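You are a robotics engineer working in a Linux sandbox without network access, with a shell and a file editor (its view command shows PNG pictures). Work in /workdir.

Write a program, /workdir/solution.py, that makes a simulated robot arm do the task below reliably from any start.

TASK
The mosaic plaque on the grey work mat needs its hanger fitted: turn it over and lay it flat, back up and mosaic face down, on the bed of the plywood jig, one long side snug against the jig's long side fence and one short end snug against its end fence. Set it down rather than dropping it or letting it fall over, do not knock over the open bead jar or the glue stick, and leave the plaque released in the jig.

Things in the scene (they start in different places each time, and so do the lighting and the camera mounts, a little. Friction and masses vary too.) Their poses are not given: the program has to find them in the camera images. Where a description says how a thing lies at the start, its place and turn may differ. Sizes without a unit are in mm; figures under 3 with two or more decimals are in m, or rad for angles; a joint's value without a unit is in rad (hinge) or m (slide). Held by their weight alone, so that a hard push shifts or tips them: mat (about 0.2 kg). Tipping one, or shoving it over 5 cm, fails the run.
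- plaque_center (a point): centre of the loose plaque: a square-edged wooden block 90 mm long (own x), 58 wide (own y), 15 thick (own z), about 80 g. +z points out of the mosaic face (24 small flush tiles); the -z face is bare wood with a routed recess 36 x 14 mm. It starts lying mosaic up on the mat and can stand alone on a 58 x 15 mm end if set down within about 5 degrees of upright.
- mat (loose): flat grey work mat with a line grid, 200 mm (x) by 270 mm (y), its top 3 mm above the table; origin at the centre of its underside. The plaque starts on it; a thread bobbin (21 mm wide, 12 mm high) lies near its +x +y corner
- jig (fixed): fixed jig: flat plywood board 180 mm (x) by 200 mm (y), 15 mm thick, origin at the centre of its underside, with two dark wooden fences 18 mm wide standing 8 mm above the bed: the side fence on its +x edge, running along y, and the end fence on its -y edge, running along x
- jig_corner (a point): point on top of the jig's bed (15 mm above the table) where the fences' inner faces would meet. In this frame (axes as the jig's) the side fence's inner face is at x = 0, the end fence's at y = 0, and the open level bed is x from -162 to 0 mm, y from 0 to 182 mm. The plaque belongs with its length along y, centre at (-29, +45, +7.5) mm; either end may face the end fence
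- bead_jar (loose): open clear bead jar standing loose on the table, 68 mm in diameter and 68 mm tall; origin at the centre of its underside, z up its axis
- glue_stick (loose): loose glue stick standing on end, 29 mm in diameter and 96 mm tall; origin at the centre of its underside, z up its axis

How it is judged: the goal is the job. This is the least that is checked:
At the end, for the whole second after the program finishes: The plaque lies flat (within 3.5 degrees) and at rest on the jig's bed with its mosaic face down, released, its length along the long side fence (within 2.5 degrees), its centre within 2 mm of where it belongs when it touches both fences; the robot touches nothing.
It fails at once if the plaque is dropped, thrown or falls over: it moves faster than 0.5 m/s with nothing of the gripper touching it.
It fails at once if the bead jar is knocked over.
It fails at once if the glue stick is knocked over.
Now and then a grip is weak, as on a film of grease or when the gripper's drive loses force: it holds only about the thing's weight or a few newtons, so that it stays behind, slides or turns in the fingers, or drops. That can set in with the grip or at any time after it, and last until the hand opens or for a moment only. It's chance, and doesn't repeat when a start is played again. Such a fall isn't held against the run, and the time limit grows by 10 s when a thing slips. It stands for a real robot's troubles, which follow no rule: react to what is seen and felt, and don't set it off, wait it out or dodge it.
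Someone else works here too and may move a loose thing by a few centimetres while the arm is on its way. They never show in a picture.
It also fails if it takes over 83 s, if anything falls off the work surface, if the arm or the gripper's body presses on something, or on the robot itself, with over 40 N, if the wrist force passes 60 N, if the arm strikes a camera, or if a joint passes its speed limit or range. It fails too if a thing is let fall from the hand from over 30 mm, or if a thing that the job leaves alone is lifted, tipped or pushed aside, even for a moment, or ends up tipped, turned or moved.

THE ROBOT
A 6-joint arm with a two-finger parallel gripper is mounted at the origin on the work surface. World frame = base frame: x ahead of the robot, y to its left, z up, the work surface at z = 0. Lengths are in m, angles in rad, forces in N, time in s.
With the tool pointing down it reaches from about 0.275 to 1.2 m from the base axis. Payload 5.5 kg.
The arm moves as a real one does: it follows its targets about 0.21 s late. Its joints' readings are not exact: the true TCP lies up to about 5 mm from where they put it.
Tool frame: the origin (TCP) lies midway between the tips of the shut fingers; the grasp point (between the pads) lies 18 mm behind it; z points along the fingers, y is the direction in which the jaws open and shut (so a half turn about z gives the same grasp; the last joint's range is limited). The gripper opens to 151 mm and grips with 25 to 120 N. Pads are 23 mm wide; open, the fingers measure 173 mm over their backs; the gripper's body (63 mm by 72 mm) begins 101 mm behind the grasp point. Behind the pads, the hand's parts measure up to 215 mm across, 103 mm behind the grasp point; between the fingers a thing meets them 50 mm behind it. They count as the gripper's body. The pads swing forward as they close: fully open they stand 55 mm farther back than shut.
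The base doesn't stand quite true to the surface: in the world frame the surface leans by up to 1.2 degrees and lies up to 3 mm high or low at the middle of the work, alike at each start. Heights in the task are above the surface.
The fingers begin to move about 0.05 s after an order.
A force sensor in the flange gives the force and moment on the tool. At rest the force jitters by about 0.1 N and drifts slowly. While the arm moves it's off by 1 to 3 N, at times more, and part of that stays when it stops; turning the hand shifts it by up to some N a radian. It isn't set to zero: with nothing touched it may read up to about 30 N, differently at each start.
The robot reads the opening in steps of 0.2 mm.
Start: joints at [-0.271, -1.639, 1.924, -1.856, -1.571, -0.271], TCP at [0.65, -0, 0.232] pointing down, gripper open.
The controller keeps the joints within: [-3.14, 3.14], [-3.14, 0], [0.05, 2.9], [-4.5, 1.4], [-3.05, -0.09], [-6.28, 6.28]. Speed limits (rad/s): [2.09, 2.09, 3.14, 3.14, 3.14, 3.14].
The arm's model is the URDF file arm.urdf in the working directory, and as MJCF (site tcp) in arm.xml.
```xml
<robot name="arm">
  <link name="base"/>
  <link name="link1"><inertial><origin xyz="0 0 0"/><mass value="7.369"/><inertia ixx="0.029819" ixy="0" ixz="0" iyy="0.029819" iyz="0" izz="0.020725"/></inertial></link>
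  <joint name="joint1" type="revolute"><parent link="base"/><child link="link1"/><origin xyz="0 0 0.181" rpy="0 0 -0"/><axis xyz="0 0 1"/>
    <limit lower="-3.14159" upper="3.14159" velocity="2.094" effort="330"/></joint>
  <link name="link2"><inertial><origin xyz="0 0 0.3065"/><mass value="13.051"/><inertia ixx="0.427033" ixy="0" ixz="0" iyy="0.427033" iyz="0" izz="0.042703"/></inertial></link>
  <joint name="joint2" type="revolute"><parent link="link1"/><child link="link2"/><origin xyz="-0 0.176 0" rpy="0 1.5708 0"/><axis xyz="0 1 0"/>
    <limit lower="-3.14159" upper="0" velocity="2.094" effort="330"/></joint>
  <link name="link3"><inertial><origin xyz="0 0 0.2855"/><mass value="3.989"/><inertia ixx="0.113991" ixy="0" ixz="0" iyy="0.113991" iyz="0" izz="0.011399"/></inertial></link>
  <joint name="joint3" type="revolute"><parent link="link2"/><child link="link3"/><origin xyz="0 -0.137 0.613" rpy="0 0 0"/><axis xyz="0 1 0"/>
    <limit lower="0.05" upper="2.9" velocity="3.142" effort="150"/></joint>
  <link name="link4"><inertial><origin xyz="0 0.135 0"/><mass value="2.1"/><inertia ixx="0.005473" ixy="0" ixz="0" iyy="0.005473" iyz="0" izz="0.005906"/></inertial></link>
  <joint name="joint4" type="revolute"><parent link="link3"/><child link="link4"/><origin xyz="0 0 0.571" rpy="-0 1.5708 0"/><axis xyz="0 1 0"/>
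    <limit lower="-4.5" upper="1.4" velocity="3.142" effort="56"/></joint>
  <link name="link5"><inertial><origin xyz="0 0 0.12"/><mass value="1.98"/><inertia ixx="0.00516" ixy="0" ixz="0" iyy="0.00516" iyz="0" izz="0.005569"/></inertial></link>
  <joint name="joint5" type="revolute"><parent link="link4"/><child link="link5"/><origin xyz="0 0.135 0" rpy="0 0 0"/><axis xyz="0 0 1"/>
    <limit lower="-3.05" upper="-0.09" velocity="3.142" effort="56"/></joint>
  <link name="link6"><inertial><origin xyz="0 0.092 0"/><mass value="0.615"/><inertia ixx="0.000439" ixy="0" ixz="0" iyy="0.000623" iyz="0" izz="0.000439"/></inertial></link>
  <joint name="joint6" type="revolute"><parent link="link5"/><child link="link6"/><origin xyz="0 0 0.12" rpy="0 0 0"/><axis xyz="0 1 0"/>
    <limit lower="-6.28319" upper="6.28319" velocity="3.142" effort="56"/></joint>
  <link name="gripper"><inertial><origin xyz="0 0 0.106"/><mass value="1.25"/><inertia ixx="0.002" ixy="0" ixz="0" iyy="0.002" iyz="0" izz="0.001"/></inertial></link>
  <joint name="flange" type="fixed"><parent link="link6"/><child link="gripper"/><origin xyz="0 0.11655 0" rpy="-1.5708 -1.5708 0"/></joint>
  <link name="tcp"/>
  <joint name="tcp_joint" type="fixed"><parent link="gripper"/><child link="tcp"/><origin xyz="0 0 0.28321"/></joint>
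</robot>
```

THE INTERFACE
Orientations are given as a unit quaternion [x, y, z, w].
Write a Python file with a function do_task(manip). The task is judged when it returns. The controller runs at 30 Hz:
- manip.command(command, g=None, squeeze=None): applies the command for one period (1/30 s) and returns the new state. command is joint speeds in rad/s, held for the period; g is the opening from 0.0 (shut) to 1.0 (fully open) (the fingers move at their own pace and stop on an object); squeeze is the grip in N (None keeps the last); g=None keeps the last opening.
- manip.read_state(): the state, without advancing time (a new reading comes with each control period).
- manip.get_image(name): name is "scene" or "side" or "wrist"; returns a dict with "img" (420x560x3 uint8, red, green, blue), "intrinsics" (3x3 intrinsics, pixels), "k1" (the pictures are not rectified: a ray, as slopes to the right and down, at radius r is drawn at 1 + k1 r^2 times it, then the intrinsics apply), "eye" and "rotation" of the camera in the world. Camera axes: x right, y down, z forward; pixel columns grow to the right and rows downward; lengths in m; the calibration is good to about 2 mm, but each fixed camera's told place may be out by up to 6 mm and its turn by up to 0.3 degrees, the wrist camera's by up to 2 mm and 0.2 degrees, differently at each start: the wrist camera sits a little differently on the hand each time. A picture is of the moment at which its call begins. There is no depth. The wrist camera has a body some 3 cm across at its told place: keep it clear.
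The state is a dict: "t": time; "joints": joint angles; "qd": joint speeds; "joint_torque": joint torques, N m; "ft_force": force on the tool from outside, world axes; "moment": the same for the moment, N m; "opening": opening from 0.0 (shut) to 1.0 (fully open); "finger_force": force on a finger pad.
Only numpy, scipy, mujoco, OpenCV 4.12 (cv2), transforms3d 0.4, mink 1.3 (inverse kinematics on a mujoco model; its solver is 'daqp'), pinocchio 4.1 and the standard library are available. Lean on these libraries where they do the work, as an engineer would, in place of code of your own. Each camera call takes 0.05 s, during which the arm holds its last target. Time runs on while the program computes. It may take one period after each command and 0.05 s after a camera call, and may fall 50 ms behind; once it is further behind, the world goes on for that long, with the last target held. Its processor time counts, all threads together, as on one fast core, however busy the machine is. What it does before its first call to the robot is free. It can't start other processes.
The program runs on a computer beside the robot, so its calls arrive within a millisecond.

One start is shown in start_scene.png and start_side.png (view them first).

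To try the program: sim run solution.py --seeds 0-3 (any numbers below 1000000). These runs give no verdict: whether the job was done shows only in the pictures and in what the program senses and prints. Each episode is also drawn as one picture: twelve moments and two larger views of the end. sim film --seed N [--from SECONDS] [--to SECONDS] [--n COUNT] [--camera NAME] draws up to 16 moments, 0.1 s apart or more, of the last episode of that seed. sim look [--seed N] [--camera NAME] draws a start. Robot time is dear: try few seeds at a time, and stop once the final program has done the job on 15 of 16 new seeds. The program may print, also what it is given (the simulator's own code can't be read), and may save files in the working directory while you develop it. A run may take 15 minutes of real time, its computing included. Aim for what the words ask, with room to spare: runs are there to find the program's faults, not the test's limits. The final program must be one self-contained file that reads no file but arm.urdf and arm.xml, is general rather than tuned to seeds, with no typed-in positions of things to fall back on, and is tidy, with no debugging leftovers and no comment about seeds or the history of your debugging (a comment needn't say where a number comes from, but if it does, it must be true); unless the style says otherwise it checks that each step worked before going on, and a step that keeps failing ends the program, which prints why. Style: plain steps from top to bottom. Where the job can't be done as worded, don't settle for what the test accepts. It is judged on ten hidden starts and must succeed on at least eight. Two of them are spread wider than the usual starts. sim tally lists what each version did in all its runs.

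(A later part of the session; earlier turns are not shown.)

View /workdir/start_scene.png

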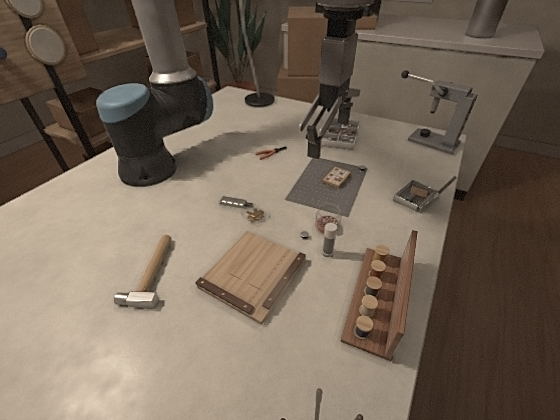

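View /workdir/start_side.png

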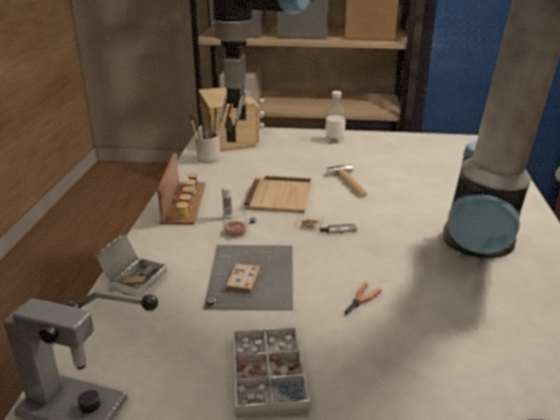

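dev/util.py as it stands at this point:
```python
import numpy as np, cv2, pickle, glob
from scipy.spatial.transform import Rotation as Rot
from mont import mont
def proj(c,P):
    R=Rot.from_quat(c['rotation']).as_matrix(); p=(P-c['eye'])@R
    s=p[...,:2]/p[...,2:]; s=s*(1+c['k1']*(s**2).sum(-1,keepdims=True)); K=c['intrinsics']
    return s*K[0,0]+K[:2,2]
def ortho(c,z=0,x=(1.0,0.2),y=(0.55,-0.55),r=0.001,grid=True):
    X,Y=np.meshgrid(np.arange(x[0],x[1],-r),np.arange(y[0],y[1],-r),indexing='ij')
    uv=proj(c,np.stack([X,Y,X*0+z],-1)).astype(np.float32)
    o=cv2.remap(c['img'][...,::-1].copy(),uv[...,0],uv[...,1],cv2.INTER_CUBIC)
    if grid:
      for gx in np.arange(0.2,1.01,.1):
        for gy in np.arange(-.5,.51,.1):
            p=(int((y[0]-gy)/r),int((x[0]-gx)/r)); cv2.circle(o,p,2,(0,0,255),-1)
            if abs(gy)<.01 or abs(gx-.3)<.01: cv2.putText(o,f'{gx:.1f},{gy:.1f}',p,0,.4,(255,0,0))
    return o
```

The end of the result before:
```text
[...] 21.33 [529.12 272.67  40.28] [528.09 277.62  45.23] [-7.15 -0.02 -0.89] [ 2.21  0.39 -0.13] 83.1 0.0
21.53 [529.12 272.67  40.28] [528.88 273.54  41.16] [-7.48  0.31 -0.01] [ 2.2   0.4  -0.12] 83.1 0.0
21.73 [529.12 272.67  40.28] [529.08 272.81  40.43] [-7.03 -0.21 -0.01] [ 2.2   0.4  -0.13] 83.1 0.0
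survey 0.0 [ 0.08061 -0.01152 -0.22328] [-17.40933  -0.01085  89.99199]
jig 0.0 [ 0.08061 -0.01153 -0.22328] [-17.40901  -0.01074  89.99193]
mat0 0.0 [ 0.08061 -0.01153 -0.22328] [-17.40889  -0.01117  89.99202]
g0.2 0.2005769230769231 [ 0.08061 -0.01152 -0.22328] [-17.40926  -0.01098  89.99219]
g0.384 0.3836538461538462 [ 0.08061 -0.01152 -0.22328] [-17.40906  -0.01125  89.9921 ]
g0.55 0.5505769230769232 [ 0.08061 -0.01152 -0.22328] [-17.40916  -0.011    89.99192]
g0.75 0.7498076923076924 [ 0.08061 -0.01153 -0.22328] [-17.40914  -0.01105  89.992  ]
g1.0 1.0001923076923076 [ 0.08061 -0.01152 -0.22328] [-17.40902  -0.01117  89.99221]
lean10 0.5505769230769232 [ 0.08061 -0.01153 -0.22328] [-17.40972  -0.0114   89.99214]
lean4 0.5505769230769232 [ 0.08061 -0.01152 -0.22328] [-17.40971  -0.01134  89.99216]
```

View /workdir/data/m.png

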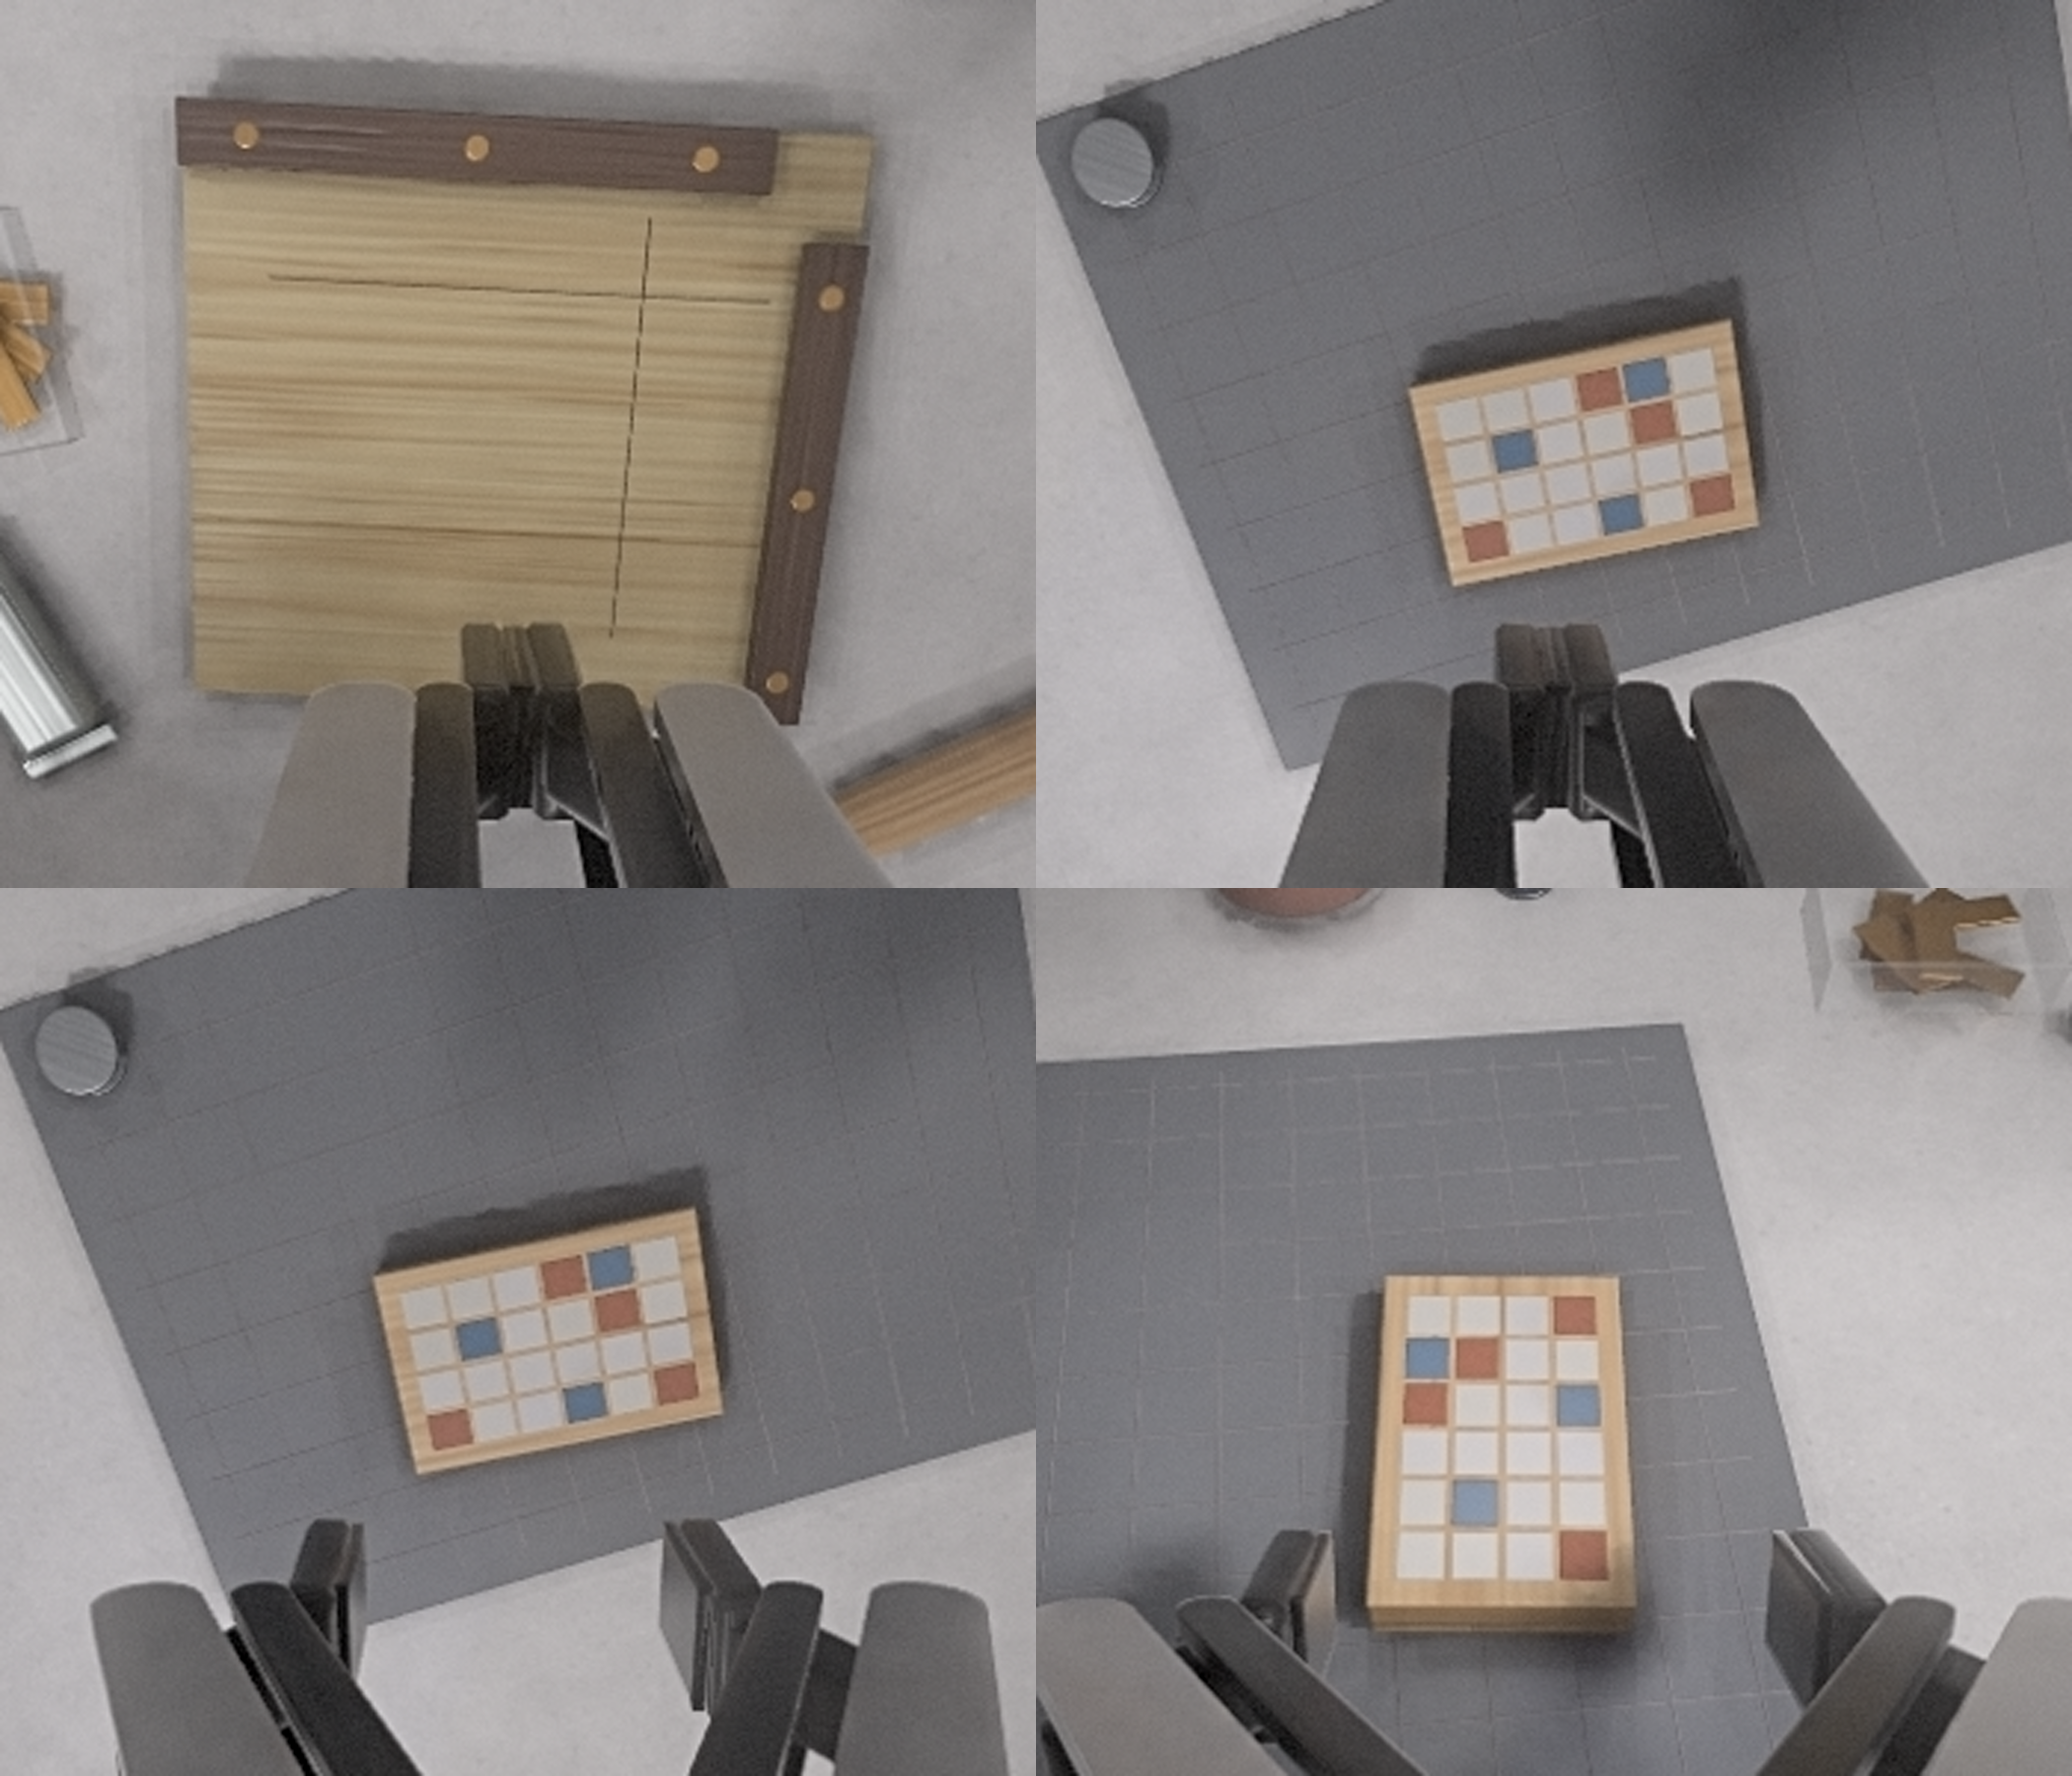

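```bash
cd /workdir/dev; python3 -c "
from util import *
log,pics=pickle.load(open('../data/probe1.pkl','rb'))
c=pics[1][2]['wrist']
a=ortho(c,0.024,(0.55,0.30),(0.0,-0.275),0.00025,False)
c=pics[2][2]['wrist']
b=ortho(c,0.020,(0.6,0.475),(0.32,0.1825),0.000125,False)[:1000,:1100]
ims=[a[:1000,:1100],b]
for i in (0,9):
  im=pics[i][2]['wrist']['img'].astype(np.float32)
  w=im[...,0]-im[...,2]
  g=np.clip(w*2+60,0,255).astype(np.uint8)
  if i: g=g[100:300,200:420]
  ims.append(cv2.resize(cv2.cvtColor(g,cv2.COLOR_GRAY2BGR),(1100,1000),interpolation=cv2.INTER_NEAREST))
mont(ims,2,'../data/m.png')
np.set_printoptions(linewidth=200)
print(pics[9][2]['wrist']['img'][190,238:256].T)
print(pics[9][2]['wrist']['img'][190,322:340].T)
"
```

View /workdir/data/m.png

```text
[[ 82  80  76  78  81  73 107 175 202 198 204 203 199 194 186 192 211 210]
 [ 80  78  74  74  75  62  91 154 176 171 175 174 171 169 166 177 201 203]
 [ 81  79  74  73  71  54  76 132 149 140 143 142 141 143 145 163 193 199]]
[[191 193 193 196 200 202 202 194 125 118 123 123 121 122 126 129 129 129]
 [169 168 165 167 172 176 179 176 112 109 117 118 118 119 123 126 126 126]
 [149 143 137 137 143 148 154 157 100 104 116 119 119 121 125 128 128 128]]
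```

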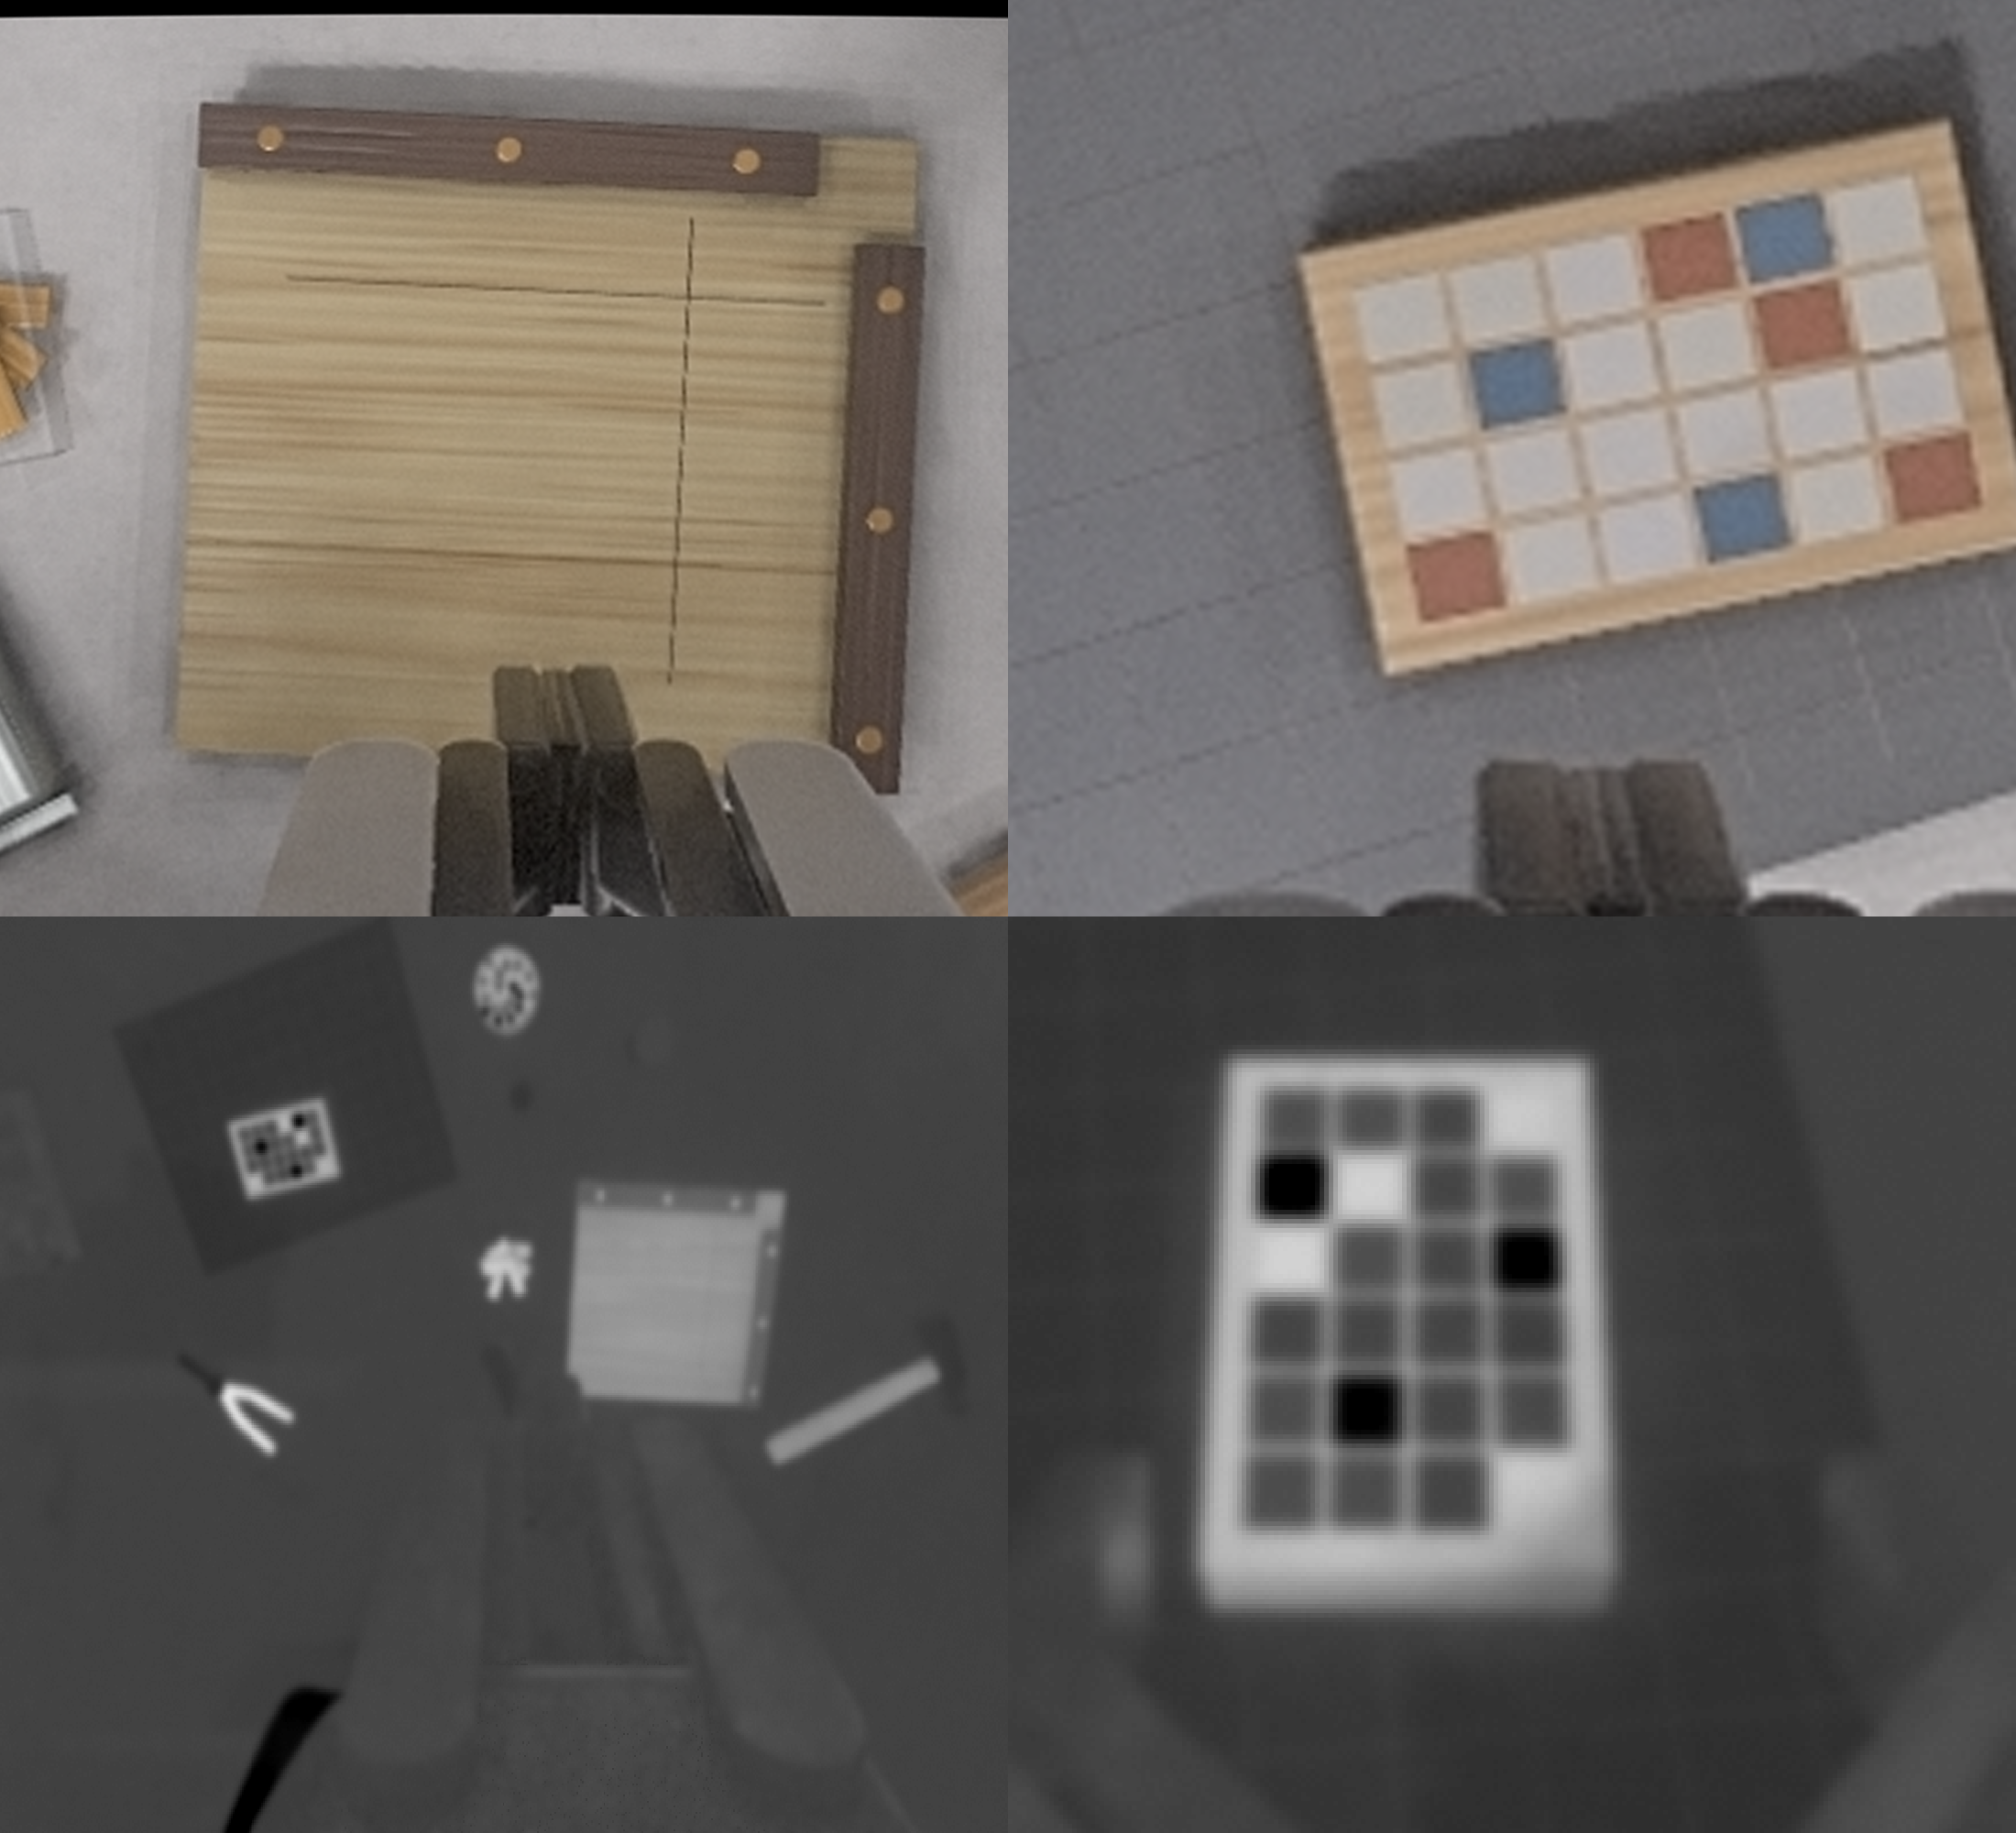

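```bash
cd /workdir/dev; python3 -c "
from util import *
ims=[]
for f in sorted(glob.glob('../data/start_*')):
    s,d=pickle.load(open(f,'rb')); ims+= [cv2.resize(d[k]['img'][...,::-1],None,fx=1.75,fy=1.75) for k in ('scene','side')]
mont(ims,2,'../data/m.png')"
```

View /workdir/data/m.png

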